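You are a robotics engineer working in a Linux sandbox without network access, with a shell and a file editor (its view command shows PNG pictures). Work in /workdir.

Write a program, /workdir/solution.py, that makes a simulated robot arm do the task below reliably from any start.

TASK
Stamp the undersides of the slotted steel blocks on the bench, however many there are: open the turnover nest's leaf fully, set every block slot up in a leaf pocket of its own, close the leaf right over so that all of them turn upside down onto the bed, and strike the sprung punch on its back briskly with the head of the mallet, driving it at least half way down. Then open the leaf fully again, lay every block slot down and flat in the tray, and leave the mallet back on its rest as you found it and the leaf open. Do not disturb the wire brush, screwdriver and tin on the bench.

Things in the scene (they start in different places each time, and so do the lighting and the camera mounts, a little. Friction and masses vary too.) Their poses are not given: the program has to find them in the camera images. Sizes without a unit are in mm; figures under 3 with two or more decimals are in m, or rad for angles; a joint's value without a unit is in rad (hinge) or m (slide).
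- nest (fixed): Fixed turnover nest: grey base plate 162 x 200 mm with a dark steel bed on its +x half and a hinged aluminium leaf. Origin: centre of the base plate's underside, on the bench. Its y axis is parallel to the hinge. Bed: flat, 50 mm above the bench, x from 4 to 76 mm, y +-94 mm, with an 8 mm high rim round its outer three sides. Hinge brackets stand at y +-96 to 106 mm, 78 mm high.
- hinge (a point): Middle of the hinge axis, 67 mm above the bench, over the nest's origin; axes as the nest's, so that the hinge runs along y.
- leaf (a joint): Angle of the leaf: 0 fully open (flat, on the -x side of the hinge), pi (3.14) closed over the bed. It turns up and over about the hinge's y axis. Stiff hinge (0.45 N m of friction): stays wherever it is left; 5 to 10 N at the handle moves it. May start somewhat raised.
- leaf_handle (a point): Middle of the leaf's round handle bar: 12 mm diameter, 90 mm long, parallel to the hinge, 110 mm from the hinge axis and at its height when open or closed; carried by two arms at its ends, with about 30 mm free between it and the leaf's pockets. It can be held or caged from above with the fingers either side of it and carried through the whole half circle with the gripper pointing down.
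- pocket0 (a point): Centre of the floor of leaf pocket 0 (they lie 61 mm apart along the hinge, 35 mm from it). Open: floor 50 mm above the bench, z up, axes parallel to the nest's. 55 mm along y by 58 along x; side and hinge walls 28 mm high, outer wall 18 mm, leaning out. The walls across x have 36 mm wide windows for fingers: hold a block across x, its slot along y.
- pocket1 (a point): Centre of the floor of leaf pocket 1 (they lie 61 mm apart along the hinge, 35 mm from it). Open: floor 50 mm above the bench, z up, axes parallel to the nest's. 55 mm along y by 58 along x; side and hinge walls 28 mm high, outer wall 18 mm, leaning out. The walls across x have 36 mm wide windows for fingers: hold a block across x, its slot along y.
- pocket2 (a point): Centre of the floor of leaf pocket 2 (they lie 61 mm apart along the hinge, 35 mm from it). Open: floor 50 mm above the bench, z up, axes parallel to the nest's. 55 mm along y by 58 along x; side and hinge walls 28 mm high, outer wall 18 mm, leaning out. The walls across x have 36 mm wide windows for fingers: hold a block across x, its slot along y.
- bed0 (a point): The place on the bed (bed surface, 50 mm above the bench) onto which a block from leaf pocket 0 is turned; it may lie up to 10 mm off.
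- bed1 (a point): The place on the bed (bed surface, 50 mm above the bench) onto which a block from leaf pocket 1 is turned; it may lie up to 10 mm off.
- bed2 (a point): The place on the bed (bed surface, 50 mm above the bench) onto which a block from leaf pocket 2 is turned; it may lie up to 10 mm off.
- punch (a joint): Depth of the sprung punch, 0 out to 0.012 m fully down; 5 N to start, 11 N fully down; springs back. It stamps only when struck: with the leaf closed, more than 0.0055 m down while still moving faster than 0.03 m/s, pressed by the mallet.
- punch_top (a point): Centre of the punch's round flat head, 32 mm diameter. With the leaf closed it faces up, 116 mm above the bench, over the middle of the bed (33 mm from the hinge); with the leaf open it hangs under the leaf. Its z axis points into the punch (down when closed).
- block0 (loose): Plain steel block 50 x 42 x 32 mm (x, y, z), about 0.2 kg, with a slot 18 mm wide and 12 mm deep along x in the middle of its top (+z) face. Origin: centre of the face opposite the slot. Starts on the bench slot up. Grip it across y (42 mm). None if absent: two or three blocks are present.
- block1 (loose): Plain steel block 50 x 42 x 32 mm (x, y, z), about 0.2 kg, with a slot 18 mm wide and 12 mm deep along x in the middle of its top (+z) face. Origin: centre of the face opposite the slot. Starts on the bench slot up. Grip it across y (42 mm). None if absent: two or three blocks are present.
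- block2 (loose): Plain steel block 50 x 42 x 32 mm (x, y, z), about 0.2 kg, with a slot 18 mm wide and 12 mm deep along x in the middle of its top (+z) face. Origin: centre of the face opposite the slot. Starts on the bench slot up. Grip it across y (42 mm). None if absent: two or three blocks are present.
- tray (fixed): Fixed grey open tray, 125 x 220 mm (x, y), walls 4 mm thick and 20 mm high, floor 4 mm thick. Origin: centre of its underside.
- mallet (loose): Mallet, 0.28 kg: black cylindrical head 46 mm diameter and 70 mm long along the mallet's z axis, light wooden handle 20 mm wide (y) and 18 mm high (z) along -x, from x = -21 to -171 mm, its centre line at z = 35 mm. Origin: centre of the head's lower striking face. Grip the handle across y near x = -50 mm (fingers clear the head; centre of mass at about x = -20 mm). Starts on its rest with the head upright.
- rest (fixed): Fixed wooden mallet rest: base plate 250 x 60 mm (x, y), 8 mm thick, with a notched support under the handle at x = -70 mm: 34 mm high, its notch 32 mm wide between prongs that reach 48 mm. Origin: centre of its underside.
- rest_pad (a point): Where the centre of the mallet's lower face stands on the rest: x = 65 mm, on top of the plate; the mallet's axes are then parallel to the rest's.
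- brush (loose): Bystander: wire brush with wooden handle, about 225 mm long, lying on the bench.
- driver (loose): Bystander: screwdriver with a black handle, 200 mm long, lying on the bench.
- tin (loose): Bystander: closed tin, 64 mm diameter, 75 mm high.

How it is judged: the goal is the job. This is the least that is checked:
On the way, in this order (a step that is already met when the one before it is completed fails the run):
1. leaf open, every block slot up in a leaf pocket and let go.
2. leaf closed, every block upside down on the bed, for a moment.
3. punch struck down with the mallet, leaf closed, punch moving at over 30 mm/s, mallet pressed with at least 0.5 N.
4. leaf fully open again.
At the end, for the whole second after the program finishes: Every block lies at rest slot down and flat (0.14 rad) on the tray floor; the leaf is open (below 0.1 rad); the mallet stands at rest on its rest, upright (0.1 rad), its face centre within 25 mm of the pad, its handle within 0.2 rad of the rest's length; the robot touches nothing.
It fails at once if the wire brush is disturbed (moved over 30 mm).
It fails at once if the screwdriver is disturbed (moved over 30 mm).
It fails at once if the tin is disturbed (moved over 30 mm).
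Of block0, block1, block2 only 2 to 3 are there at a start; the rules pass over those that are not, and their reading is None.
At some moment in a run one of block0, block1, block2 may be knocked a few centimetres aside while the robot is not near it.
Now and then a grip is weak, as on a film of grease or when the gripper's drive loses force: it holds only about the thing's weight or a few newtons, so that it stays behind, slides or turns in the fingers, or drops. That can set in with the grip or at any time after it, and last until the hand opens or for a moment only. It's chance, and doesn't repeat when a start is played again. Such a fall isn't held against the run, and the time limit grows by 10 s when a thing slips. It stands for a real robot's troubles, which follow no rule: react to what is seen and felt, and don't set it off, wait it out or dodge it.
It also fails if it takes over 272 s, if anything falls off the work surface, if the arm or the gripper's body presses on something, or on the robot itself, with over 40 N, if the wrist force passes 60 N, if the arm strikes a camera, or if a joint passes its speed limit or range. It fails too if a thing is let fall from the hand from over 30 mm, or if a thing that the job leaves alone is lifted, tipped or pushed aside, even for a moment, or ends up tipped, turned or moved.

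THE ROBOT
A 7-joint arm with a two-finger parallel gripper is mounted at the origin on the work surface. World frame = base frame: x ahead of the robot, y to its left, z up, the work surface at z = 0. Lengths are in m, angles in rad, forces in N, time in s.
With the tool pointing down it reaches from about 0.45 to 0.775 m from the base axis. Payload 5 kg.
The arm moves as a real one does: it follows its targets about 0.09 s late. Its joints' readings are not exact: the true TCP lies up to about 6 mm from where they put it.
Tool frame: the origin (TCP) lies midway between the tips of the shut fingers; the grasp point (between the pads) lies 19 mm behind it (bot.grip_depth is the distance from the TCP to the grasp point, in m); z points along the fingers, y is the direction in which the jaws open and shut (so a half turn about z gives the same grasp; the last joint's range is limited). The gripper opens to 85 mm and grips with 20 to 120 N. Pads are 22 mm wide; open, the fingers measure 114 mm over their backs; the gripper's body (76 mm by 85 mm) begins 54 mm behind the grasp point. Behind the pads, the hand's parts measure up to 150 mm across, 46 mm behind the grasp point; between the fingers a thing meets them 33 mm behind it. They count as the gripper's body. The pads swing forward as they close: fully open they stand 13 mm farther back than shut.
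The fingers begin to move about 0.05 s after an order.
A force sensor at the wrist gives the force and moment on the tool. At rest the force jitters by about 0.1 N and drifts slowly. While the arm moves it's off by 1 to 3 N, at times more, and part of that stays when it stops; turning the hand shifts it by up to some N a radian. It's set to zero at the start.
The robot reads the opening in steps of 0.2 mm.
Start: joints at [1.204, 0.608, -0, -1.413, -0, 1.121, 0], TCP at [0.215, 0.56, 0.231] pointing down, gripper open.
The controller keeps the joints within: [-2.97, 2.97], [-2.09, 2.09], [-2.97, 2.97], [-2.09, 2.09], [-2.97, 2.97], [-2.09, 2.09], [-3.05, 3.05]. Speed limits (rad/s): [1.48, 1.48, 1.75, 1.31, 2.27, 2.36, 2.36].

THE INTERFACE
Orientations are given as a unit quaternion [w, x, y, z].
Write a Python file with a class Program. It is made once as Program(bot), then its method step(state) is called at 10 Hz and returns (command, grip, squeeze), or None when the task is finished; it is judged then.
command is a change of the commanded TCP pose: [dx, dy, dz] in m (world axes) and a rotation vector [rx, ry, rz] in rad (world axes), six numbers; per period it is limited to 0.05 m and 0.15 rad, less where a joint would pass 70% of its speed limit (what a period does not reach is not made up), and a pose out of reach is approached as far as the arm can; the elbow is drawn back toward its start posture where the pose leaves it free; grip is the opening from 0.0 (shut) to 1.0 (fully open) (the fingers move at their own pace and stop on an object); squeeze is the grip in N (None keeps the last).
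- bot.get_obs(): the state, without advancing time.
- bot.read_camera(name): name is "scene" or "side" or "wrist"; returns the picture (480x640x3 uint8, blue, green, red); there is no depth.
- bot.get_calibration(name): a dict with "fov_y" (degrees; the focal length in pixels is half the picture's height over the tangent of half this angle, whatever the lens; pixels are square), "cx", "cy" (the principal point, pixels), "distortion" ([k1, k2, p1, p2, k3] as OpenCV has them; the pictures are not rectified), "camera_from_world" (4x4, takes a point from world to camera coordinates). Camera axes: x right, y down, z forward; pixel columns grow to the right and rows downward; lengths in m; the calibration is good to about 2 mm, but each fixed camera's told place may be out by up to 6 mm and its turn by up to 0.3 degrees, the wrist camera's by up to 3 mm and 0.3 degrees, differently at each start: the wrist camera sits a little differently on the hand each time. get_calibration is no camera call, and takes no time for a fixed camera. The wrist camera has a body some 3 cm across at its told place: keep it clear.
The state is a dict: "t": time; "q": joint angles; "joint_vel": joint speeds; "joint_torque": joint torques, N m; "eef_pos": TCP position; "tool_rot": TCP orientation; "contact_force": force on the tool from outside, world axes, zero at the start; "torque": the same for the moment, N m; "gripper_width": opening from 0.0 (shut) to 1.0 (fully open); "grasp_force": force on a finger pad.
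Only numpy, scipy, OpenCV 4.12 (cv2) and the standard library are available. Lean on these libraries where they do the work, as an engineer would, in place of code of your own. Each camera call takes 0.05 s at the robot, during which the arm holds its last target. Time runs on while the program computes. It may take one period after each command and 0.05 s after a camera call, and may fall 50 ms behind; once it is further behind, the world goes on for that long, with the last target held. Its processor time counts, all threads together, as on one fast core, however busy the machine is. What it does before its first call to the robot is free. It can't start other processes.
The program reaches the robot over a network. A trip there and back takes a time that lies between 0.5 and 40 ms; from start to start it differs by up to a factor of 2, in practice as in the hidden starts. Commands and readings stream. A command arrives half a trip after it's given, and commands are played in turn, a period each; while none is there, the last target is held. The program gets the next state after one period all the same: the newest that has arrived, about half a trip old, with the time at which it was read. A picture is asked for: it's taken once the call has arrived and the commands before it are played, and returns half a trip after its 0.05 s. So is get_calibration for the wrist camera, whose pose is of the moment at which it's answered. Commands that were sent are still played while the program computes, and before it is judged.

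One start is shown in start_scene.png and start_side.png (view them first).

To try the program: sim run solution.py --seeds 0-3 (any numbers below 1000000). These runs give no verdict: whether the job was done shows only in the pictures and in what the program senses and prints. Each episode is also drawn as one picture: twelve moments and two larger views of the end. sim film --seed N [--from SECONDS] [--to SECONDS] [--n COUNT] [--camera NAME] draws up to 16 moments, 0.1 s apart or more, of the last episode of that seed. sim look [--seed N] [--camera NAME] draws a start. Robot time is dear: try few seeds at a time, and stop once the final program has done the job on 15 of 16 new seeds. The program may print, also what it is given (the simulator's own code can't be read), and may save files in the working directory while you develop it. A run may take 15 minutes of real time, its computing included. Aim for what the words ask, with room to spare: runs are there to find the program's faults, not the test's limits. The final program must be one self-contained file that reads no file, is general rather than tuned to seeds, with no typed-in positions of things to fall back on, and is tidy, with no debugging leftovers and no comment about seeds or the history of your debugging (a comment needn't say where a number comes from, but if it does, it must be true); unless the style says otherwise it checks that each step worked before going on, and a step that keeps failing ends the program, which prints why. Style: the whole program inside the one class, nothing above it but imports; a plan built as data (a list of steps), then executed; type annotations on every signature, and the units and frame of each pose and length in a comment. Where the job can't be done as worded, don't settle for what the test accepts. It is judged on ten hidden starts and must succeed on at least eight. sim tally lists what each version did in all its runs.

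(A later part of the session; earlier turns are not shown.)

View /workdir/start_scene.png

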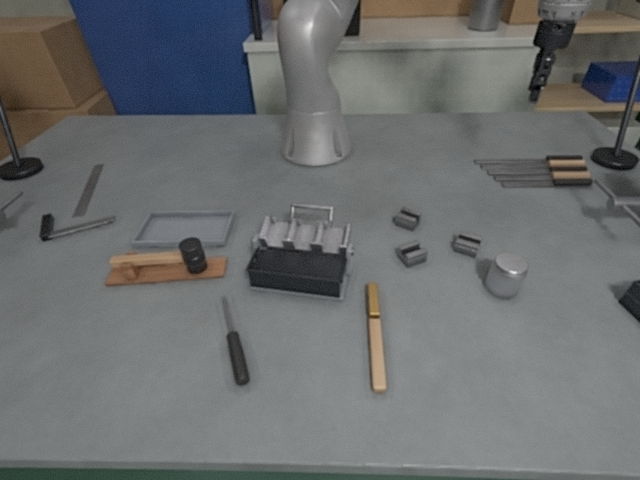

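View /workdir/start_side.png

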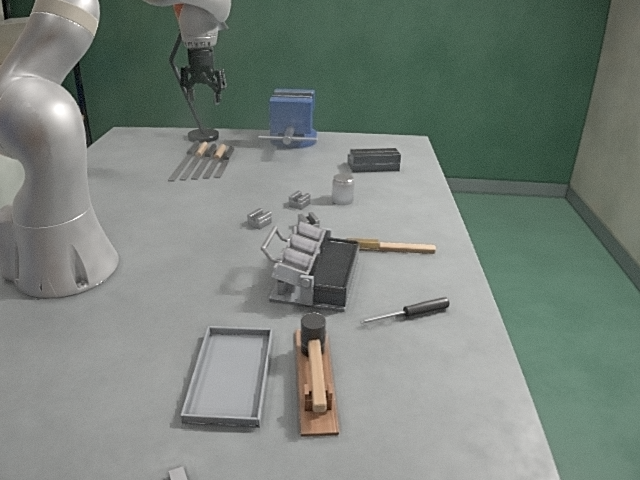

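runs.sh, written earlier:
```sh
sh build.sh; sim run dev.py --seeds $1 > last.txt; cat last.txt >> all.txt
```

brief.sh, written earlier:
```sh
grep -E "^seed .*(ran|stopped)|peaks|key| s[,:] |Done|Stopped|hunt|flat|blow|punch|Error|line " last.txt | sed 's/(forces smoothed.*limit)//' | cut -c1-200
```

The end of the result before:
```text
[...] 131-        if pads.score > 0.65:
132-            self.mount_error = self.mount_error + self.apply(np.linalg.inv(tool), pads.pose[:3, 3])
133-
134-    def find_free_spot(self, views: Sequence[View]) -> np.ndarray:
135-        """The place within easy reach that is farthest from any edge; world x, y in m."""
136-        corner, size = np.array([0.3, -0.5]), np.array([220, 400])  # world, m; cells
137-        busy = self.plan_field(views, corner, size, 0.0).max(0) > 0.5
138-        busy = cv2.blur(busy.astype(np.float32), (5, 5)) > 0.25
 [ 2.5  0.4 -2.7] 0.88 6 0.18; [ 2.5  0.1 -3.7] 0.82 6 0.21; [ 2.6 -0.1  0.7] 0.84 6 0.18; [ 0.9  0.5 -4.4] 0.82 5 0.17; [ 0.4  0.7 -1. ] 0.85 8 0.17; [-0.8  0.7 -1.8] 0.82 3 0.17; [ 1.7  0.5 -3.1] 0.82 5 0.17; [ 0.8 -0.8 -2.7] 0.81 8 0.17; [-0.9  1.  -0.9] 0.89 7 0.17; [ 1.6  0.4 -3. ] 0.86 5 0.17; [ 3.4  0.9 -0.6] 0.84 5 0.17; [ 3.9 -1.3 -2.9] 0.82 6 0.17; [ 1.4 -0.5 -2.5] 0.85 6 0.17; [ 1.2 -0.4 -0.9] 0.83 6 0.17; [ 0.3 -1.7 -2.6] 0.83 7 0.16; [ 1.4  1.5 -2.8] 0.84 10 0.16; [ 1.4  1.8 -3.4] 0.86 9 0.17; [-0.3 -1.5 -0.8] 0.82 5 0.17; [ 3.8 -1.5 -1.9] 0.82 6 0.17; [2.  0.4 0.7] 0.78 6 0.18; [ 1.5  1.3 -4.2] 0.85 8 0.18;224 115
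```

```bash
cd /workdir; cat > bench.py <<'E'
from off import *
cases=pickle.load(open('data/cases.pk','rb')); P=mk()
def setup(c):
    P.mount_error=c['shot'][4]; v=view(P,c['shot'])
    P.nest=P.Thing(P.models['nest'],c['nest'][0],c['nest'][1] if c['k']<6 else 0.); P.tray=P.Thing(P.models['tray'],c['tray'][0]); return v
def cands(c,v,n=12,reaches=(7,4,2,2)):
    b=c['old'][0][0]; fixed=[P.nest,P.tray]
    tm=P.Thing(P.models['block'],P.frame((0,0,b[2,3]),(np.pi*(b[2,2]<0),0,0)))
    pl=P.search(tm,[v],c['shot'][3]['eef_pos'][:2],(.09,.09),np.arange(0,np.pi,.08),n)
    fits=[P.fit(p,[v],P.SLIDE,reaches,fixed) for p in pl]
    return [f for f in fits if P.has_room(f,fixed,.006)]
if __name__=='__main__':
    ims=[]
    for c in cases:
        if c['key']=='72336' and c['k'] in(26,29,30):
            v=setup(c); fs=P.ranked(cands(c,v))
            for f in fs[:6]: print(c['k'],f.pose[:3,3]*1e3,round(f.score,2),round(f.evidence,1))
            xy={26:(632.9,18.5),29:(438,-360),30:(631.5,80.3)}[c['k']]
            T=P.frame((*xy,0))@np.eye(4); T=c['old'][0][0].copy(); T[:2,3]=np.array(xy)/1e3
            if c['k']==29: T[:3,:3]=c['old'][1][0][:3,:3]
            f=P.fit(P.Thing(P.models['block'],T),[v],P.SLIDE,(7,4,2,2),[P.nest,P.tray]); print('true',f.pose[:3,3]*1e3,f.score)
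            px=P.project(v.matrix,f.pose[:3,3]).astype(int)*4
            ims.append(draw(P,v,[f],4)[px[1]-300:px[1]+300,px[0]-280:px[0]+280])
    cv2.imwrite('pics/t.png',np.hstack(ims))
E
python3 bench.py
```

View /workdir/pics/t.png

```text
26 [631.5476  80.3203  68.0436] 0.74 19.7
26 [644.6888  80.6454  68.0436] 0.57 12.2
26 [632.8886  18.4982  68.0436] 0.48 9.9
26 [625.3781 -30.846   68.0436] 0.47 9.7
26 [560.0177  24.6645  68.0436] 0.48 9.4
26 [646.2956  18.8647  68.0436] 0.45 8.5
true [632.8793  18.4964  68.0436] 0.4955573203780904
29 [ 437.0949 -361.7062   22.2791] 0.67 20.9
29 [ 416.3489 -364.3344   22.2791] 0.52 14.7
29 [ 478.1448 -361.3702   22.2791] 0.49 12.8
29 [ 463.9281 -361.5683   22.2791] 0.47 11.2
29 [ 448.1198 -361.6188   22.2791] 0.39 4.8
29 [ 442.7848 -347.361    22.2791] 0.38 4.7
true [ 437.0943 -361.707    22.2791] 0.6725747783267677
30 [630.9491  80.5148  68.0436] 0.5 11.1
30 [622.8415  31.3928  68.0436] 0.47 10.1
30 [644.4901  32.2049  68.0436] 0.35 2.8
30 [568.8539  38.9417  68.0436] 0.33 2.0
30 [568.8191  90.8888  68.0436] 0.33 1.7
30 [571.5239 -12.2598  68.0436] 0.3 -0.4
true [630.9489  80.5164  68.0436] 0.49484158818669555
```

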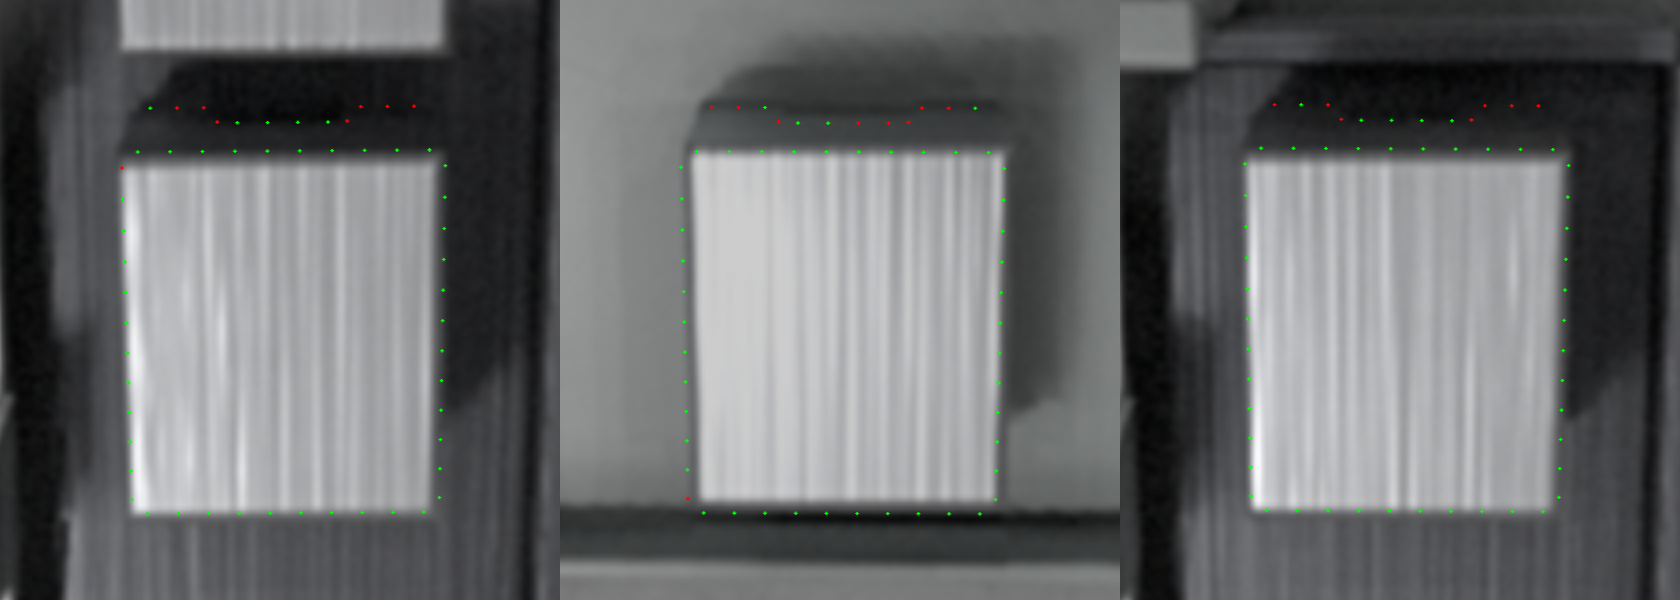

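```bash
cd /workdir; cat > b2.py <<'E'
from bench import *
from multiprocessing import Pool
def feats(f,v):
    _,px,n,_=P.visible_edges(f,v,[P.nest,P.tray])
    if not len(px): return None
    off,w=P.match_edges(v,px,n,2); off3,w3=P.match_edges(v,px,n,3); sup=P.edge_support(v,px,n)
    o=np.arange(-10,10.1,1); prof=P.sample(v.image,px[:,None]+o[None,:,None]*n[:,None])
    sup3=P.edge_support(v,px+off3[:,None]*n,n)
    return dict(pose=f.pose,score=f.score,ev=f.evidence,off=off,w=w,sup=sup,prof=prof,off3=off3,w3=w3,sup3=sup3)
def job(c):
    v=setup(c); fs=cands(c,v,40)
    fs+=[P.fit(P.Thing(P.models['block'],t[0]),[v],P.SLIDE,(7,4,2,2),[P.nest,P.tray]) for t in c['old']]
    return [x for x in (feats(f,v) for f in fs) if x]
pickle.dump(Pool(4).map(job,cases),open('data/feats.pk','wb'))
E
time python3 b2.py; cat > b3.py <<'E'
from bench import *
F=pickle.load(open('data/feats.pk','rb'))
def con(x,a=2,b=7): p=x['prof']; return np.sqrt(((p[:,10+a:11+b].mean(1)-p[:,10-b:11-a].mean(1))**2).mean(1))
def s_new(x,c0=12,tol=2.,a=2,b=7):
    c=con(x,a,b); s=np.maximum(x['sup3'],0)*np.exp(-(x['off3']/tol)**2)*(x['w3']>0)*c/(c+c0); return s.sum()/max(len(s),36)
if __name__=='__main__':
  ims=[];L=[]
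  for c,fs in zip(cases,F):
    v=setup(c); e=c['shot'][3]['eef_pos'][:2]
    near=[x for x in fs if np.linalg.norm(x['pose'][:2,3]-e)<.03] or fs
    x=max(near,key=s_new); L.append(x['pose'])
    f=P.Thing(P.models['block'],x['pose']); px=np.clip(P.project(v.matrix,f.pose[:3,3]).astype(int),75,(565,405))
    im=draw(P,v,[f],1,[P.nest,P.tray])[px[1]-75:px[1]+75,px[0]-75:px[0]+75]; im=cv2.resize(im,(112,112),interpolation=cv2.INTER_AREA)
    cv2.putText(im,f"{len(ims)} {s_new(x):.2f}",(1,10),0,.38,(0,255,255)); ims.append(im)
  pickle.dump(L,open('data/labels.pk','wb'))
  cv2.imwrite('pics/t.png',np.vstack([np.hstack(ims[i:i+16]) for i in range(0,224,16)]))
E
python3 b3.py
```

View /workdir/pics/t.png

```text

real	0m19.780s
user	1m12.499s
sys	0m1.395s
```

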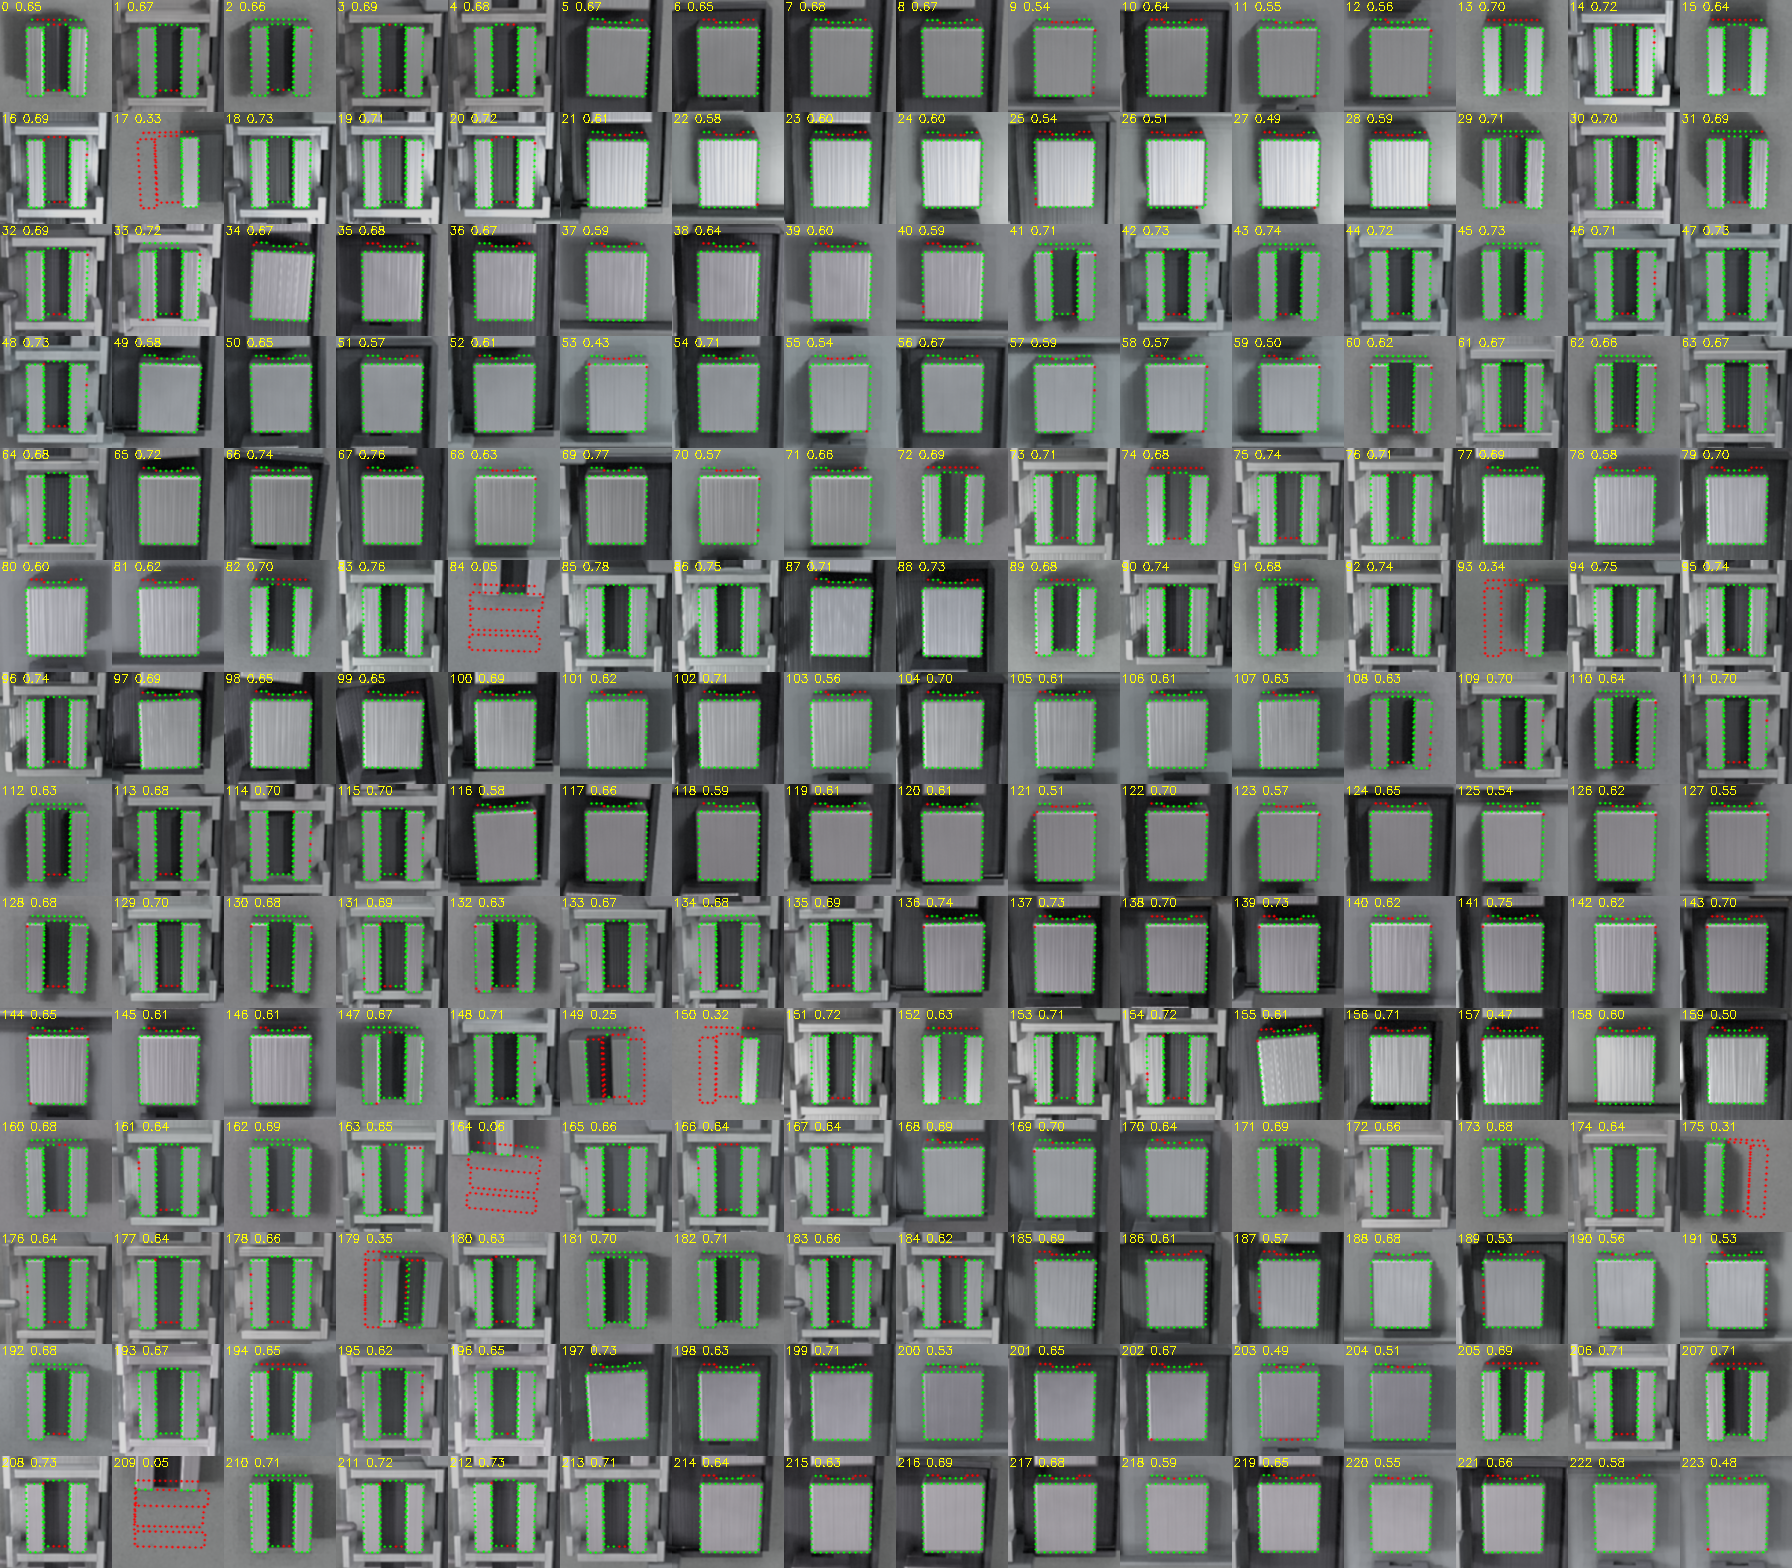

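```bash
cd /workdir; cat > b4.py <<'E'
from b3 import *
L=pickle.load(open('data/labels.pk','rb')); bad={17,84,93,149,150,164,175,179,209}
def ev(name,fn):
    T=[];Fa=[];far=[]
    for i,(fs,l) in enumerate(zip(F,L)):
        if i in bad: continue
        d=[np.linalg.norm(x['pose'][:2,3]-l[:2,3]) for x in fs]; al=[abs(x['pose'][:2,0]@l[:2,0]) for x in fs]; s=[fn(x) for x in fs]
        T.append(max(a for a,b,c in zip(s,d,al) if b<.003 and c>.99)); Fa.append(max([a for a,b,c in zip(s,d,al) if b<.04 and (b>.004 or c<.98)]+[0]))
    T=np.array(T);Fa=np.array(Fa)
    print(name,'true min',np.sort(T)[:4].round(2),'false max',np.sort(Fa)[-4:].round(2),'ratio',np.sort(T/np.maximum(Fa,.01))[:4].round(2))
ev('old',lambda x:x['score'])
for c0 in (0.01,6,12,20):
  for tol in (1.5,2,3):
    ev(f'c0 {c0} tol {tol}',lambda x:s_new(x,c0,tol))
for a,b in((1,4),(2,5),(2,10)): ev(f'ab {a} {b}',lambda x:s_new(x,12,3,a,b))
E
python3 b4.py
```

```text
old true min [0.49 0.49 0.5  0.51] false max [0.58 0.59 0.59 0.6 ] ratio [0.93 1.01 1.06 1.09]
c0 0.01 tol 1.5 true min [0.5  0.5  0.51 0.53] false max [0.6  0.6  0.61 0.62] ratio [0.97 0.97 1.09 1.11]
c0 0.01 tol 2 true min [0.54 0.58 0.58 0.58] false max [0.64 0.65 0.65 0.65] ratio [1.03 1.1  1.1  1.17]
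c0 0.01 tol 3 true min [0.6  0.66 0.68 0.68] false max [0.69 0.7  0.7  0.7 ] ratio [1.1  1.13 1.22 1.23]
c0 6 tol 1.5 true min [0.44 0.45 0.46 0.46] false max [0.5  0.52 0.52 0.53] ratio [1.   1.17 1.18 1.19]
c0 6 tol 2 true min [0.49 0.5  0.53 0.53] false max [0.53 0.53 0.53 0.56] ratio [1.13 1.2  1.22 1.24]
c0 6 tol 3 true min [0.55 0.56 0.6  0.62] false max [0.57 0.57 0.57 0.58] ratio [1.24 1.27 1.28 1.31]
c0 12 tol 1.5 true min [0.39 0.4  0.43 0.43] false max [0.46 0.46 0.47 0.48] ratio [1.01 1.17 1.17 1.24]
c0 12 tol 2 true min [0.43 0.47 0.48 0.49] false max [0.47 0.48 0.49 0.51] ratio [1.14 1.19 1.21 1.27]
c0 12 tol 3 true min [0.49 0.52 0.54 0.55] false max [0.51 0.51 0.52 0.52] ratio [1.23 1.27 1.3  1.32]
c0 20 tol 1.5 true min [0.33 0.35 0.37 0.38] false max [0.42 0.42 0.42 0.43] ratio [1.02 1.15 1.16 1.28]
c0 20 tol 2 true min [0.37 0.41 0.42 0.43] false max [0.43 0.43 0.44 0.46] ratio [1.15 1.19 1.19 1.31]
c0 20 tol 3 true min [0.43 0.45 0.48 0.49] false max [0.45 0.46 0.47 0.47] ratio [1.22 1.26 1.33 1.33]
ab 1 4 true min [0.49 0.5  0.5  0.51] false max [0.5  0.51 0.51 0.52] ratio [1.22 1.28 1.3  1.3 ]
ab 2 5 true min [0.5  0.52 0.53 0.53] false max [0.51 0.51 0.52 0.52] ratio [1.22 1.26 1.3  1.35]
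ab 2 10 true min [0.49 0.53 0.55 0.56] false max [0.51 0.51 0.53 0.53] ratio [1.25 1.29 1.31 1.32]
```

```bash
cd /workdir; cat > /tmp/e.py <<'E'
import sys; sys.path.insert(0,'/workdir')
from ed import *
sub('c_vision.py','''    def match_edges(self''','''    def scored_on_steps(self, thing: Thing, view: View, others: Sequence[Thing]) -> Thing:
        """Like scored, for a close view: an edge counts as far as the shades on its two sides
        differ, so that the streaks on brushed steel don't pass for an outline."""
        _, pixels, normals, _ = self.visible_edges(thing, view, others)
        if not len(pixels):
            return replace(thing, score=0.0, evidence=0.0)
        offset, weight = self.match_edges(view, pixels, normals, 3)
        band = np.arange(2, 8)[:, None, None] * normals  # pixels
        left, right = (self.sample(view.image, pixels + side * band).mean(0) for side in (-1, 1))
        contrast = np.sqrt(((left - right) ** 2).mean(1))
        support = np.maximum(self.edge_support(view, pixels + offset[:, None] * normals, normals), 0)
        total = (support * np.exp(-(offset / 3) ** 2) * (weight > 0)) @ (contrast / (contrast + 6))
        count = max(len(pixels), 0.25 * len(thing.shapes[0].points))
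        return replace(thing, score=total / count, evidence=total - 0.3 * count)

    def match_edges(self''')
between('f_blocks.py','''        places = self.search(template, [view]''','''        gaps =''','''        numbers = [n for n, known in enumerate(self.blocks)
                   if abs(known.pose[2, 3] - height) < 0.01]  # m
        places = self.search(template, [view], block.pose[:2, 3], (0.09, 0.09),  # world, m
                             np.arange(0, np.pi, 0.08), 24)
        places += [replace(template, pose=self.frame((*known[:2, 3], 0), (0, 0, self.yaw_of(known)))
                           @ template.pose) for known in (self.blocks[n].pose for n in numbers)]
        fits = [self.fit(place, [view], self.SLIDE, (7, 4, 2, 2), fixed) for place in places]
        fits = self.distinct([self.scored_on_steps(fit, view, fixed) for fit in fits
                              if self.has_room(fit, fixed, 0.006)])
        self.note("block", fits)
''')
E
python3 /tmp/e.py; cat > b5.py <<'E'
from bench import *
from multiprocessing import Pool
L=pickle.load(open('data/labels.pk','rb')); bad={17,84,93,149,150,164,175,179,209}
def job(a):
    i,rep=a; c=cases[i]; v=setup(c); r=np.random.default_rng(i*10+rep); l=L[i]
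    if i in bad: l=l.copy(); l[:2,3]=c['shot'][3]['eef_pos'][:2]
    prior=P.frame((*r.uniform(-.014,.014,2),0))@l; b=P.Thing(P.models['block'],prior); P.blocks=[b]
    seen=[]; P.note=lambda n,t: seen.extend(t); t=time.time()
    ok=P.update_blocks(b,v); e=np.linalg.norm(P.blocks[0].pose[:2,3]-l[:2,3])
    return i,bool(ok),e,P.blocks[0].score,time.time()-t,[(f.pose,f.score) for f in seen]
R=Pool(4).map(job,[(i,k) for i in range(len(cases)) for k in range(4)])
print('time',np.mean([r[4] for r in R]))
for r in R:
    if not r[1] or r[2]>.003: print(r[0],'knock' if r[0] in bad else 'BAD',r[1],round(r[2]*1e3,1),round(r[3],2))
print(np.sort([r[3] for r in R if r[1] and r[2]<.003])[:30].round(2))
ims=[];done=set()
for r in R:
    if r[0] in done: continue
    done.add(r[0]); c=cases[r[0]]
    for p,s in r[5]:
        if .47<s<.62 and np.linalg.norm(p[:2,3]-L[r[0]][:2,3])>.01:
            v=setup(c); px=np.clip(P.project(v.matrix,p[:3,3]).astype(int),75,(565,405))
            im=draw(P,v,[P.Thing(P.models['block'],p)],1,[P.nest,P.tray])[px[1]-75:px[1]+75,px[0]-75:px[0]+75].copy()
            cv2.putText(im,f"{r[0]} {s:.2f}",(1,12),0,.45,(0,255,255)); ims.append((s,im))
ims=[x[1] for x in sorted(ims,key=lambda x:-x[0])]; print(len(ims)); ims=ims[:96]
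while len(ims)%12: ims.append(0*ims[0])
cv2.imwrite('pics/t.png',np.vstack([np.hstack(ims[i:i+12]) for i in range(0,len(ims),12)]))
E
python3 b5.py
```

View /workdir/pics/t.png

```text
time 0.18797958961554936
17 knock True 30.6 0.76
17 knock True 30.6 0.76
17 knock True 30.6 0.76
17 knock True 30.6 0.76
84 knock True 52.4 0.75
84 knock True 52.4 0.75
84 knock True 52.4 0.75
84 knock True 52.4 0.75
93 knock True 41.7 0.63
93 knock True 41.7 0.63
93 knock True 41.7 0.63
93 knock True 41.7 0.63
149 knock True 36.7 0.66
149 knock True 36.7 0.66
149 knock True 36.7 0.66
149 knock True 36.7 0.66
150 knock True 30.6 0.77
150 knock True 30.6 0.77
150 knock True 30.6 0.77
150 knock True 30.6 0.77
164 knock True 53.3 0.66
164 knock True 53.3 0.66
164 knock True 53.3 0.66
164 knock True 53.3 0.66
175 knock True 49.0 0.61
175 knock True 49.0 0.61
175 knock True 48.4 0.55
175 knock True 49.0 0.61
179 knock True 33.1 0.71
179 knock True 33.1 0.71
179 knock True 33.1 0.71
179 knock True 33.1 0.71
209 knock True 48.9 0.75
209 knock True 48.9 0.74
209 knock True 48.9 0.75
209 knock True 48.9 0.75
[0.55 0.55 0.55 0.55 0.56 0.56 0.57 0.58 0.59 0.6  0.6  0.6  0.62 0.62 0.62 0.62 0.62 0.62 0.62 0.62 0.62 0.63 0.63 0.63 0.63 0.63 0.63 0.63 0.63 0.63]
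33
```

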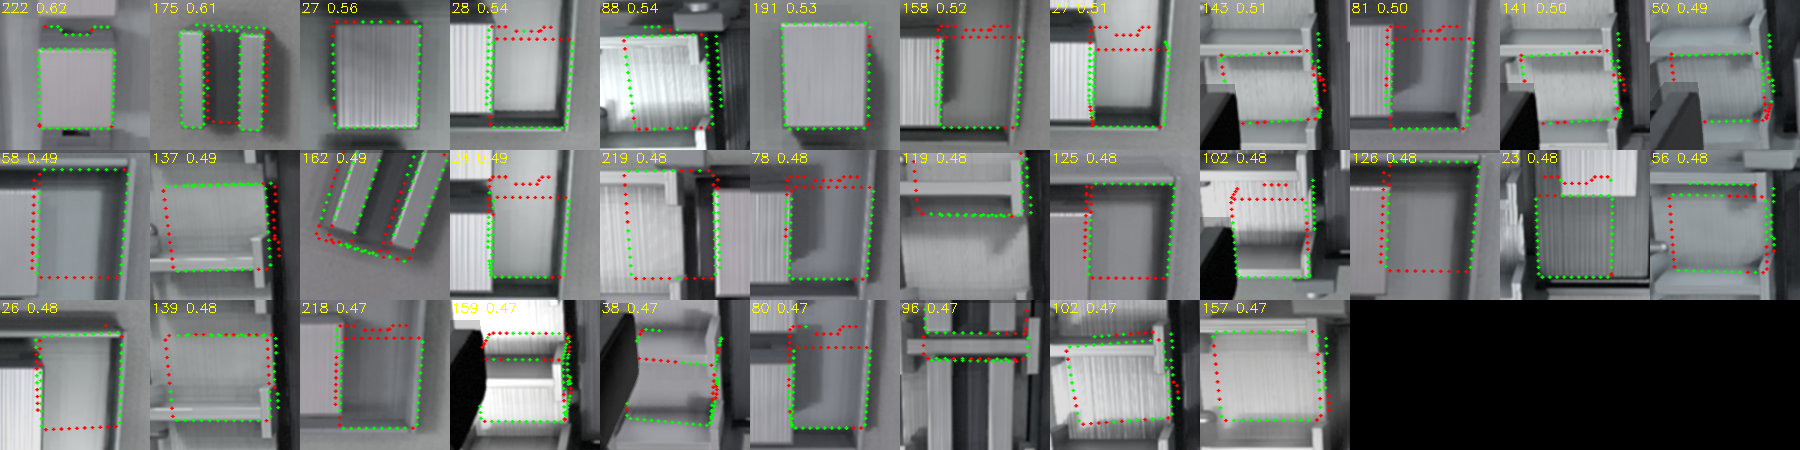

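```bash
cd /workdir; cat > b6.py <<'E'
from off import *
import itertools
from multiprocessing import Pool
def job(f):
    shots,log,notes=pickle.load(open(f,'rb')); P=mk(); s=shots[0]; T=tool(s[3])
    P.look=lambda: view(P,s); P.tool=lambda:T; P.calibrate_mount()
    V=[view(P,x) for x in shots[1:5]]; out=f[7:-4]+'\n'
    r=np.random.default_rng(1)
    for rep in range(2):
      c=np.array((.58,0))+rep*.00125
      for name,h,turn,n in (("base", 0, 2 * np.pi, 3), ("tray", 0, np.pi, 3), ("rest", 0.008, 2 * np.pi, 3),("block",.016,np.pi,14)):
        pl=P.search(P.Thing(P.models[name],P.frame((0,0,h))),V,c,(.24,.47),np.arange(0,turn,.1 if name=='block' else .05),n)
        fs=[P.fit(p,V,P.SLIDE if name=='block' else P.SETTLE) for p in pl]; idx={id(x):i for i,x in enumerate(fs)}
        fs=P.ranked(fs)
        if name=='block':
            P.SEEN=0; d=P.distinct(fs)[:4]; out+=' B '+' '.join(f"{x.score:.2f}/{x.evidence:.0f}#{idx[id(x)]}" for x in d)+'\n'
        else: out+=f' {name} {np.round(fs[0].pose[:2,3]*1e3)} {fs[0].score:.2f}#{idx[id(fs[0])]} {fs[1].score:.2f}'
    return out
print(''.join(Pool(4).map(job,sorted(glob.glob('data/r_*.pkl')))))
E
python3 b6.py
```

```text
21148
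 base [587.  20.] 0.45#0 0.26 tray [ 606. -291.] 0.56#0 0.30 rest [ 437. -232.] 0.53#0 0.31 B 0.67/67#0 0.70/64#1 0.29/-3#7 0.22/-10#8
 base [587.  21.] 0.45#0 0.20 tray [ 606. -291.] 0.56#0 0.27 rest [ 437. -232.] 0.53#0 0.34 B 0.67/67#1 0.70/64#0 0.28/-4#7 0.22/-10#8
27778
 base [567.  39.] 0.52#0 0.28 tray [ 434. -280.] 0.42#0 0.36 rest [ 608. -219.] 0.54#0 0.41 B 0.54/46#2 0.59/43#1 0.66/37#0 0.34/9#6
 base [567.  38.] 0.52#0 0.30 tray [ 433. -283.] 0.57#0 0.33 rest [ 608. -219.] 0.54#0 0.41 B 0.54/46#2 0.59/43#1 0.66/37#0 0.34/8#9
2876
 base [565.  19.] 0.51#0 0.26 tray [ 618. -307.] 0.60#0 0.31 rest [ 455. -229.] 0.55#0 0.36 B 0.72/79#0 0.66/52#2 0.69/36#1 0.30/1#8
 base [565.  19.] 0.51#0 0.29 tray [ 619. -307.] 0.50#0 0.32 rest [ 455. -229.] 0.55#0 0.34 B 0.72/79#1 0.66/52#2 0.69/36#0 0.30/1#6
31510
 base [584.  21.] 0.42#0 0.22 tray [ 447. -311.] 0.47#0 0.23 rest [ 603. -228.] 0.47#0 0.34 B 0.75/79#0 0.58/51#1 0.30/0#8 0.26/-5#3
 base [584.  21.] 0.43#0 0.25 tray [ 448. -311.] 0.48#0 0.23 rest [ 603. -228.] 0.47#0 0.35 B 0.75/79#0 0.58/51#1 0.30/-0#8 0.26/-5#5
33184
 base [572.  -1.] 0.51#0 0.34 tray [ 604. -305.] 0.65#0 0.34 rest [ 446. -233.] 0.54#0 0.36 B 0.62/54#2 0.65/53#1 0.67/38#0 0.36/14#11
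 base [572.  -1.] 0.51#0 0.34 tray [ 612. -305.] 0.69#0 0.33 rest [ 446. -233.] 0.51#0 0.34 B 0.62/54#1 0.65/53#0 0.67/38#2 0.37/15#10
42018
 base [568.   3.] 0.44#0 0.32 tray [ 604. -296.] 0.57#0 0.31 rest [ 437. -218.] 0.53#0 0.31 B 0.70/72#1 0.68/64#0 0.29/-1#4 0.25/-7#6
 base [568.   3.] 0.44#0 0.34 tray [ 607. -296.] 0.56#0 0.30 rest [ 437. -218.] 0.52#0 0.31 B 0.70/73#1 0.68/63#0 0.29/-2#4 0.25/-7#5
4722
 base [568.  11.] 0.43#0 0.22 tray [ 608. -294.] 0.60#0 0.37 rest [ 449. -229.] 0.42#0 0.31 B 0.56/50#1 0.59/29#0 0.33/7#10 0.32/5#13
 base [567.  12.] 0.43#0 0.27 tray [ 608. -294.] 0.59#0 0.37 rest [ 449. -229.] 0.42#0 0.28 B 0.56/51#1 0.59/29#0 0.33/7#9 0.31/3#11
49496
 base [574.  14.] 0.46#0 0.24 tray [ 617. -293.] 0.53#0 0.34 rest [ 441. -241.] 0.44#0 0.28 B 0.58/49#0 0.58/29#1 0.35/11#11 0.33/8#8
 base [574.  14.] 0.46#0 0.28 tray [ 616. -292.] 0.39#0 0.31 rest [ 441. -241.] 0.45#0 0.35 B 0.58/49#1 0.58/29#0 0.35/10#13 0.25/-9#10
50916
 base [564.  13.] 0.40#0 0.24 tray [ 441. -293.] 0.46#0 0.24 rest [ 619. -241.] 0.51#0 0.30 B 0.64/61#0 0.58/55#2 0.58/29#1 0.31/3#5
 base [565.  14.] 0.41#0 0.24 tray [ 441. -293.] 0.46#0 0.24 rest [ 619. -241.] 0.50#0 0.30 B 0.64/62#1 0.58/54#2 0.58/28#0 0.31/2#7
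57205
 base [561.  -1.] 0.51#0 0.35 tray [ 593. -282.] 0.55#0 0.30 rest [ 446. -229.] 0.53#0 0.31 B 0.69/63#2 0.65/60#1 0.70/41#0 0.30/1#5
 base [561.  -0.] 0.51#0 0.35 tray [ 593. -282.] 0.56#0 0.25 rest [ 446. -229.] 0.53#0 0.33 B 0.69/62#2 0.65/60#1 0.70/41#0 0.30/0#4
59950
 base [587.  32.] 0.43#0 0.32 tray [ 608. -285.] 0.56#0 0.30 rest [ 445. -239.] 0.55#0 0.36 B 0.72/67#0 0.82/53#1 0.54/39#2 0.27/-8#11
 base [587.  32.] 0.42#0 0.30 tray [ 607. -285.] 0.52#0 0.28 rest [ 445. -239.] 0.55#0 0.36 B 0.73/68#1 0.82/53#0 0.53/39#2 0.21/-11#9
64037
 base [591.  -1.] 0.46#0 0.28 tray [ 599. -300.] 0.48#0 0.26 rest [ 441. -216.] 0.48#0 0.30 B 0.63/49#1 0.57/45#2 0.69/40#0 0.28/-4#11
 base [591.  -1.] 0.47#0 0.27 tray [ 599. -300.] 0.51#0 0.32 rest [ 441. -216.] 0.48#0 0.30 B 0.63/49#1 0.58/47#2 0.71/42#0 0.28/-4#12
68646
 base [581.  36.] 0.46#0 0.27 tray [ 618. -311.] 0.67#0 0.27 rest [ 443. -219.] 0.46#0 0.29 B 0.66/65#0 0.65/64#2 0.68/35#1 0.29/-1#11
 base [582.  35.] 0.44#0 0.29 tray [ 610. -311.] 0.65#0 0.25 rest [ 443. -219.] 0.47#0 0.26 B 0.66/65#0 0.65/64#2 0.68/35#1 0.26/-4#4
72336
 base [593.  16.] 0.40#0 0.26 tray [ 439. -293.] 0.41#0 0.23 rest [ 615. -246.] 0.46#0 0.26 B 0.72/72#1 0.54/43#0 0.30/-1#6 0.29/-2#8
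 base [594.  16.] 0.41#0 0.25 tray [ 440. -293.] 0.41#0 0.18 rest [ 615. -246.] 0.46#0 0.29 B 0.72/72#0 0.55/44#1 0.29/-1#3 0.29/-1#4
7561
 base [575.  40.] 0.44#0 0.27 tray [ 452. -289.] 0.58#0 0.24 rest [ 620. -239.] 0.59#0 0.38 B 0.66/58#1 0.60/46#2 0.73/44#0 0.26/-9#12
 base [576.  40.] 0.46#0 0.36 tray [ 451. -289.] 0.58#0 0.26 rest [ 620. -239.] 0.59#0 0.38 B 0.66/57#0 0.60/46#2 0.73/44#1 0.34/9#11
76896
 base [589.   4.] 0.46#0 0.26 tray [ 453. -281.] 0.45#0 0.23 rest [ 604. -222.] 0.51#0 0.34 B 0.67/63#1 0.74/62#2 0.72/43#0 0.24/-7#11
 base [589.   4.] 0.46#0 0.18 tray [ 451. -282.] 0.53#0 0.24 rest [ 604. -222.] 0.51#0 0.34 B 0.67/63#2 0.74/62#0 0.72/43#1 0.23/-9#13
78248
 base [590.  35.] 0.42#0 0.29 tray [ 452. -279.] 0.53#0 0.26 rest [ 603. -223.] 0.56#0 0.37 B 0.74/79#1 0.62/50#2 0.74/45#0 0.30/0#7
 base [591.  35.] 0.42#0 0.28 tray [ 448. -279.] 0.60#0 0.27 rest [ 603. -223.] 0.56#0 0.38 B 0.74/79#1 0.62/50#2 0.74/44#0 0.30/-0#8
79648
 base [591.  -2.] 0.39#0 0.32 tray [ 442. -301.] 0.55#0 0.19 rest [ 601. -221.] 0.60#0 0.39 B 0.73/68#0 0.64/52#1 0.31/2#8 0.31/1#9
 base [591.  -2.] 0.41#0 0.28 tray [ 446. -300.] 0.54#0 0.21 rest [ 601. -221.] 0.60#0 0.40 B 0.73/68#0 0.64/52#1 0.32/4#7 0.32/2#8
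88462
 base [568.  14.] 0.46#0 0.30 tray [ 443. -296.] 0.55#0 0.24 rest [ 611. -245.] 0.43#0 0.29 B 0.63/56#1 0.49/28#2 0.57/27#0 0.27/-4#9
 base [568.  14.] 0.46#0 0.28 tray [ 443. -296.] 0.56#0 0.24 rest [ 610. -244.] 0.43#0 0.29 B 0.63/56#0 0.49/28#2 0.57/27#1 0.28/-2#10
89482
 base [592.  15.] 0.44#0 0.26 tray [ 442. -297.] 0.60#0 0.47 rest [ 608. -219.] 0.54#0 0.34 B 0.62/50#1 0.63/50#0 0.30/0#6 0.30/-0#8
 base [592.  15.] 0.44#0 0.35 tray [ 442. -297.] 0.60#0 0.47 rest [ 608. -219.] 0.54#0 0.34 B 0.62/50#1 0.63/50#0 0.30/-0#12 0.29/-2#11
94259
 base [577.   5.] 0.45#0 0.24 tray [ 612. -308.] 0.62#0 0.28 rest [ 441. -231.] 0.51#0 0.31 B 0.70/77#1 0.69/60#2 0.71/42#0 0.27/-8#9
 base [578.   5.] 0.43#0 0.28 tray [ 616. -309.] 0.61#0 0.29 rest [ 441. -231.] 0.51#0 0.31 B 0.71/78#1 0.69/60#2 0.71/42#0 0.27/-7#8
```

```bash
cd /workdir; cat > /tmp/e.py <<'E'
import sys; sys.path.insert(0,'/workdir')
from ed import *
C,D,E,F='c_vision.py d_motion.py e_task.py f_blocks.py'.split()
between(E,'''        # The many parallel edges can hold''','''    def find_nest''','''        return self.refit_walls(best, views, spread)

    def refit_walls(self, thing: Thing, views: Sequence[View], spread: Sequence[float]) -> Thing:
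        """Parallel edges can hold a fit one wall's width off, so this tries those places too."""
        nudges = (0, 0), (0.005, 0), (-0.005, 0), (0, 0.006), (0, -0.006)  # thing's x, y; m
        return self.ranked([self.fit(replace(thing, pose=thing.pose @ self.frame((*nudge, 0))),
                                     views, spread, (4, 3, 2, 2)) for nudge in nudges])[0]

''')
sub(E,'''        self.tray, self.rest, self.tin = (found[name][0] for name in ("tray", "rest", "tin"))
''','''        self.tray = self.refit_walls(found["tray"][0], views, self.SETTLE)
        self.rest, self.tin = found["rest"][0], found["tin"][0]
''')
between(E,'''        backs = 0.1, 0.035''','''        yield from self.grip(width, squeeze)''','''        edges = self.apply(np.linalg.inv(grasp) @ thing.pose, thing.shapes[0].points)  # tool, m
        # How far behind the grasp the hand is when its tips pass the thing's top, m. It goes by
        # feel there, in case the thing is not where it was seen.
        meet = -edges[np.abs(edges[:, 0]) < 0.012, 2].min() - self.pad_retreat(self.opening)
        start, end = (meet + 0.008, 0.0) if thing.doubtful else (meet + 0.004, meet - 0.004)
        far, near, past = (grasp @ self.frame((0, 0, -back)) for back in (0.1, start, end))
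        yield from self.move(far, near)
        if (yield from self.descend(past, 0.008, 4, self.state["contact_force"])):
            raise self.Fault("the fingers met something")
        yield from self.move(grasp, speed=0.06)
''')
between(D,'''        """Shuts the fingers on a thing''','''        yield from self.set_fingers(0.0''','''        """Shuts the fingers on a thing `width` (m) wide, with `squeeze` (N).

        They close slowly, and the hand yields sideways if one of them touches first.
        """
        self.squeeze, jaws, unloaded = 20, self.target[:3, 1], self.state["contact_force"]
        for gap in (0.006, 0.003, 0.001, -0.001, -0.001):  # m
            self.opening = width + gap
            push = (self.state["contact_force"] - unloaded) @ jaws
            give = 0.00003 * (push - np.clip(push, -5, 5))  # along the tool's y, m
            yield from self.send(self.frame(give * jaws) @ self.target, 45)
''')
between(F,'''        gaps = np.array(''','''    def block_grasp''','''        gaps = np.array([[self.apart(fit.pose, self.blocks[n].pose) for fit in fits]
                         for n in numbers])  # m
        allowed = gaps < [0.09 if fit.score > self.SURE else 0.02 for fit in fits]
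        pairs = zip(*linear_sum_assignment(np.sqrt(np.where(allowed, gaps, 0.1))))
        found = {numbers[row]: fits[column] for row, column in pairs if allowed[row, column]}
        self.blocks = [found.get(n, known) for n, known in enumerate(self.blocks)]
        return list(found)

''')
between(F,'''        if not self.unsure and abs(block.pose[2, 2]) > 0.99:''','''        views = yield from self.look_around''','''        for _ in range(3 if not self.unsure and abs(block.pose[2, 2]) > 0.99 else 0):
            above = self.in_reach(block.pose[:3, 3] + (0, 0, 0.13))  # world, m
            yield from self.travel(self.hand_down(above, self.yaw_of(block.pose)))
            if number not in self.update_blocks(block, self.look()):
                break
            moved, block = self.apart(block.pose, self.blocks[number].pose), self.blocks[number]
            if moved < 0.025:  # m
                return
            print(f"{self.state['t']:.0f} s: block {number} has moved {moved * 1000:.0f} mm.")
''')
sub('a_head.py','''    SLIDE =''','''    SURE = 0.57               # least score of a block that is found away from its last place
    SLIDE =''')
sub(C,'''        support = np.maximum(self.edge_support(view, pixels + offset[:, None] * normals, normals), 0)
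''','''        support = self.edge_support(view, pixels + offset[:, None] * normals, normals).clip(0)
''')
sub(D,'''    def wait(self, periods: int) -> Motion:
        """Holds the target."""
        for _ in range(periods):
            yield from self.send(self.target)

''','')
E
python3 /tmp/e.py; grep -n "self.wait" src/*.py; python3 b5.py | grep -v knock; sed -i 's/        fs=P.ranked(fs)/        fs=P.ranked(fs)\n        if name=="tray": fs[0]=P.refit_walls(fs[0],V,P.SETTLE); idx[id(fs[0])]=0/' b6.py; python3 b6.py | grep -o "tray[^#]*" | paste - - ; sh runs.sh 201,205,207,208; sh brief.sh
```

```text
time 0.18944385780819825
[0.55 0.55 0.55 0.55 0.56 0.56 0.57 0.58 0.59 0.6  0.6  0.6  0.62 0.62 0.62 0.62 0.62 0.62 0.62 0.62 0.62 0.63 0.63 0.63 0.63 0.63 0.63 0.63 0.63 0.63]
33
tray [ 610. -292.] 0.63	tray [ 610. -292.] 0.63
tray [ 433. -283.] 0.55	tray [ 433. -283.] 0.57
tray [ 621. -308.] 0.66	tray [ 617. -307.] 0.59
tray [ 453. -311.] 0.52	tray [ 453. -311.] 0.52
tray [ 608. -305.] 0.69	tray [ 612. -305.] 0.69
tray [ 603. -296.] 0.57	tray [ 611. -296.] 0.58
tray [ 608. -294.] 0.61	tray [ 608. -294.] 0.61
tray [ 617. -293.] 0.54	tray [ 613. -292.] 0.44
tray [ 438. -293.] 0.49	tray [ 438. -293.] 0.49
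tray [ 597. -282.] 0.57	tray [ 597. -282.] 0.57
tray [ 608. -285.] 0.58	tray [ 608. -284.] 0.58
tray [ 603. -300.] 0.54	tray [ 603. -300.] 0.53
tray [ 614. -311.] 0.68	tray [ 614. -311.] 0.68
tray [ 438. -296.] 0.44	tray [ 437. -293.] 0.48
tray [ 452. -289.] 0.58	tray [ 451. -289.] 0.58
tray [ 454. -281.] 0.50	tray [ 451. -282.] 0.54
tray [ 448. -279.] 0.60	tray [ 448. -279.] 0.60
tray [ 442. -301.] 0.56	tray [ 442. -301.] 0.56
tray [ 444. -296.] 0.56	tray [ 444. -296.] 0.56
tray [ 442. -297.] 0.60	tray [ 442. -297.] 0.60
tray [ 612. -308.] 0.63	tray [ 612. -308.] 0.62
seed 201: ran (155.55 s, 7.12 s of it while the program computed)
  peaks : {'wrist_N': 32.99, 'joint_speed': 0.59}
    key 72336
    21 s: block 0 has moved 31 mm.
    64 s: the leaf met a block; moving the blocks back.
    101.3 #23 punch -0.0046
    102.7 #23 blow 10.0
    Done: 2 blocks stamped in 154 s.
seed 205: ran (211.75 s, 9.53 s of it while the program computed)
  peaks : {'wrist_N': 32.12, 'joint_speed': 0.57}
    key 64037
    40 s, 'set block 1 in its pocket': the thing slipped out of the fingers.
    46.4 #16 hunt | [466.6, 136.5, 16.9] y-2.04 up a0.000 s0.66 | [466.6, 136.9, 17.4] y1.10 up[0.0, 0.0, -1.0] a0.000 s0.51 | [440.2, 150.4, 17.5] y-2.04 up a0.000 s0.32
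    53 s, 'set block 1 in its pocket': the grip doesn't hold.
    101 s: the leaf met a block; moving the blocks back.
    144.6 #35 punch -0.0011
    146.0 #35 blow 9.2
    Done: 3 blocks stamped in 210 s.
seed 207: ran (197.89 s, 9.05 s of it while the program computed)
  peaks : {'wrist_N': 36.35, 'joint_speed': 0.57}
    key 88462
    49 s: block 2 has moved 38 mm.
    80 s: the leaf met a block; moving the blocks back.
    123.3 #29 punch -0.0020
    124.7 #29 blow 9.2
    178 s, 'lay block 2 in the tray': the grip doesn't hold.
    Done: 3 blocks stamped in 196 s.
seed 208: ran (200.53 s, 8.62 s of it while the program computed)
  peaks : {'wrist_N': 36.64, 'joint_speed': 0.6}
    key 61199
    80 s: the leaf met a block; moving the blocks back.
    120 s, 'strike the punch': the grip doesn't hold.
    132.0 #30 punch -0.0045
    133.4 #30 blow 9.1
    Done: 3 blocks stamped in 199 s.
```

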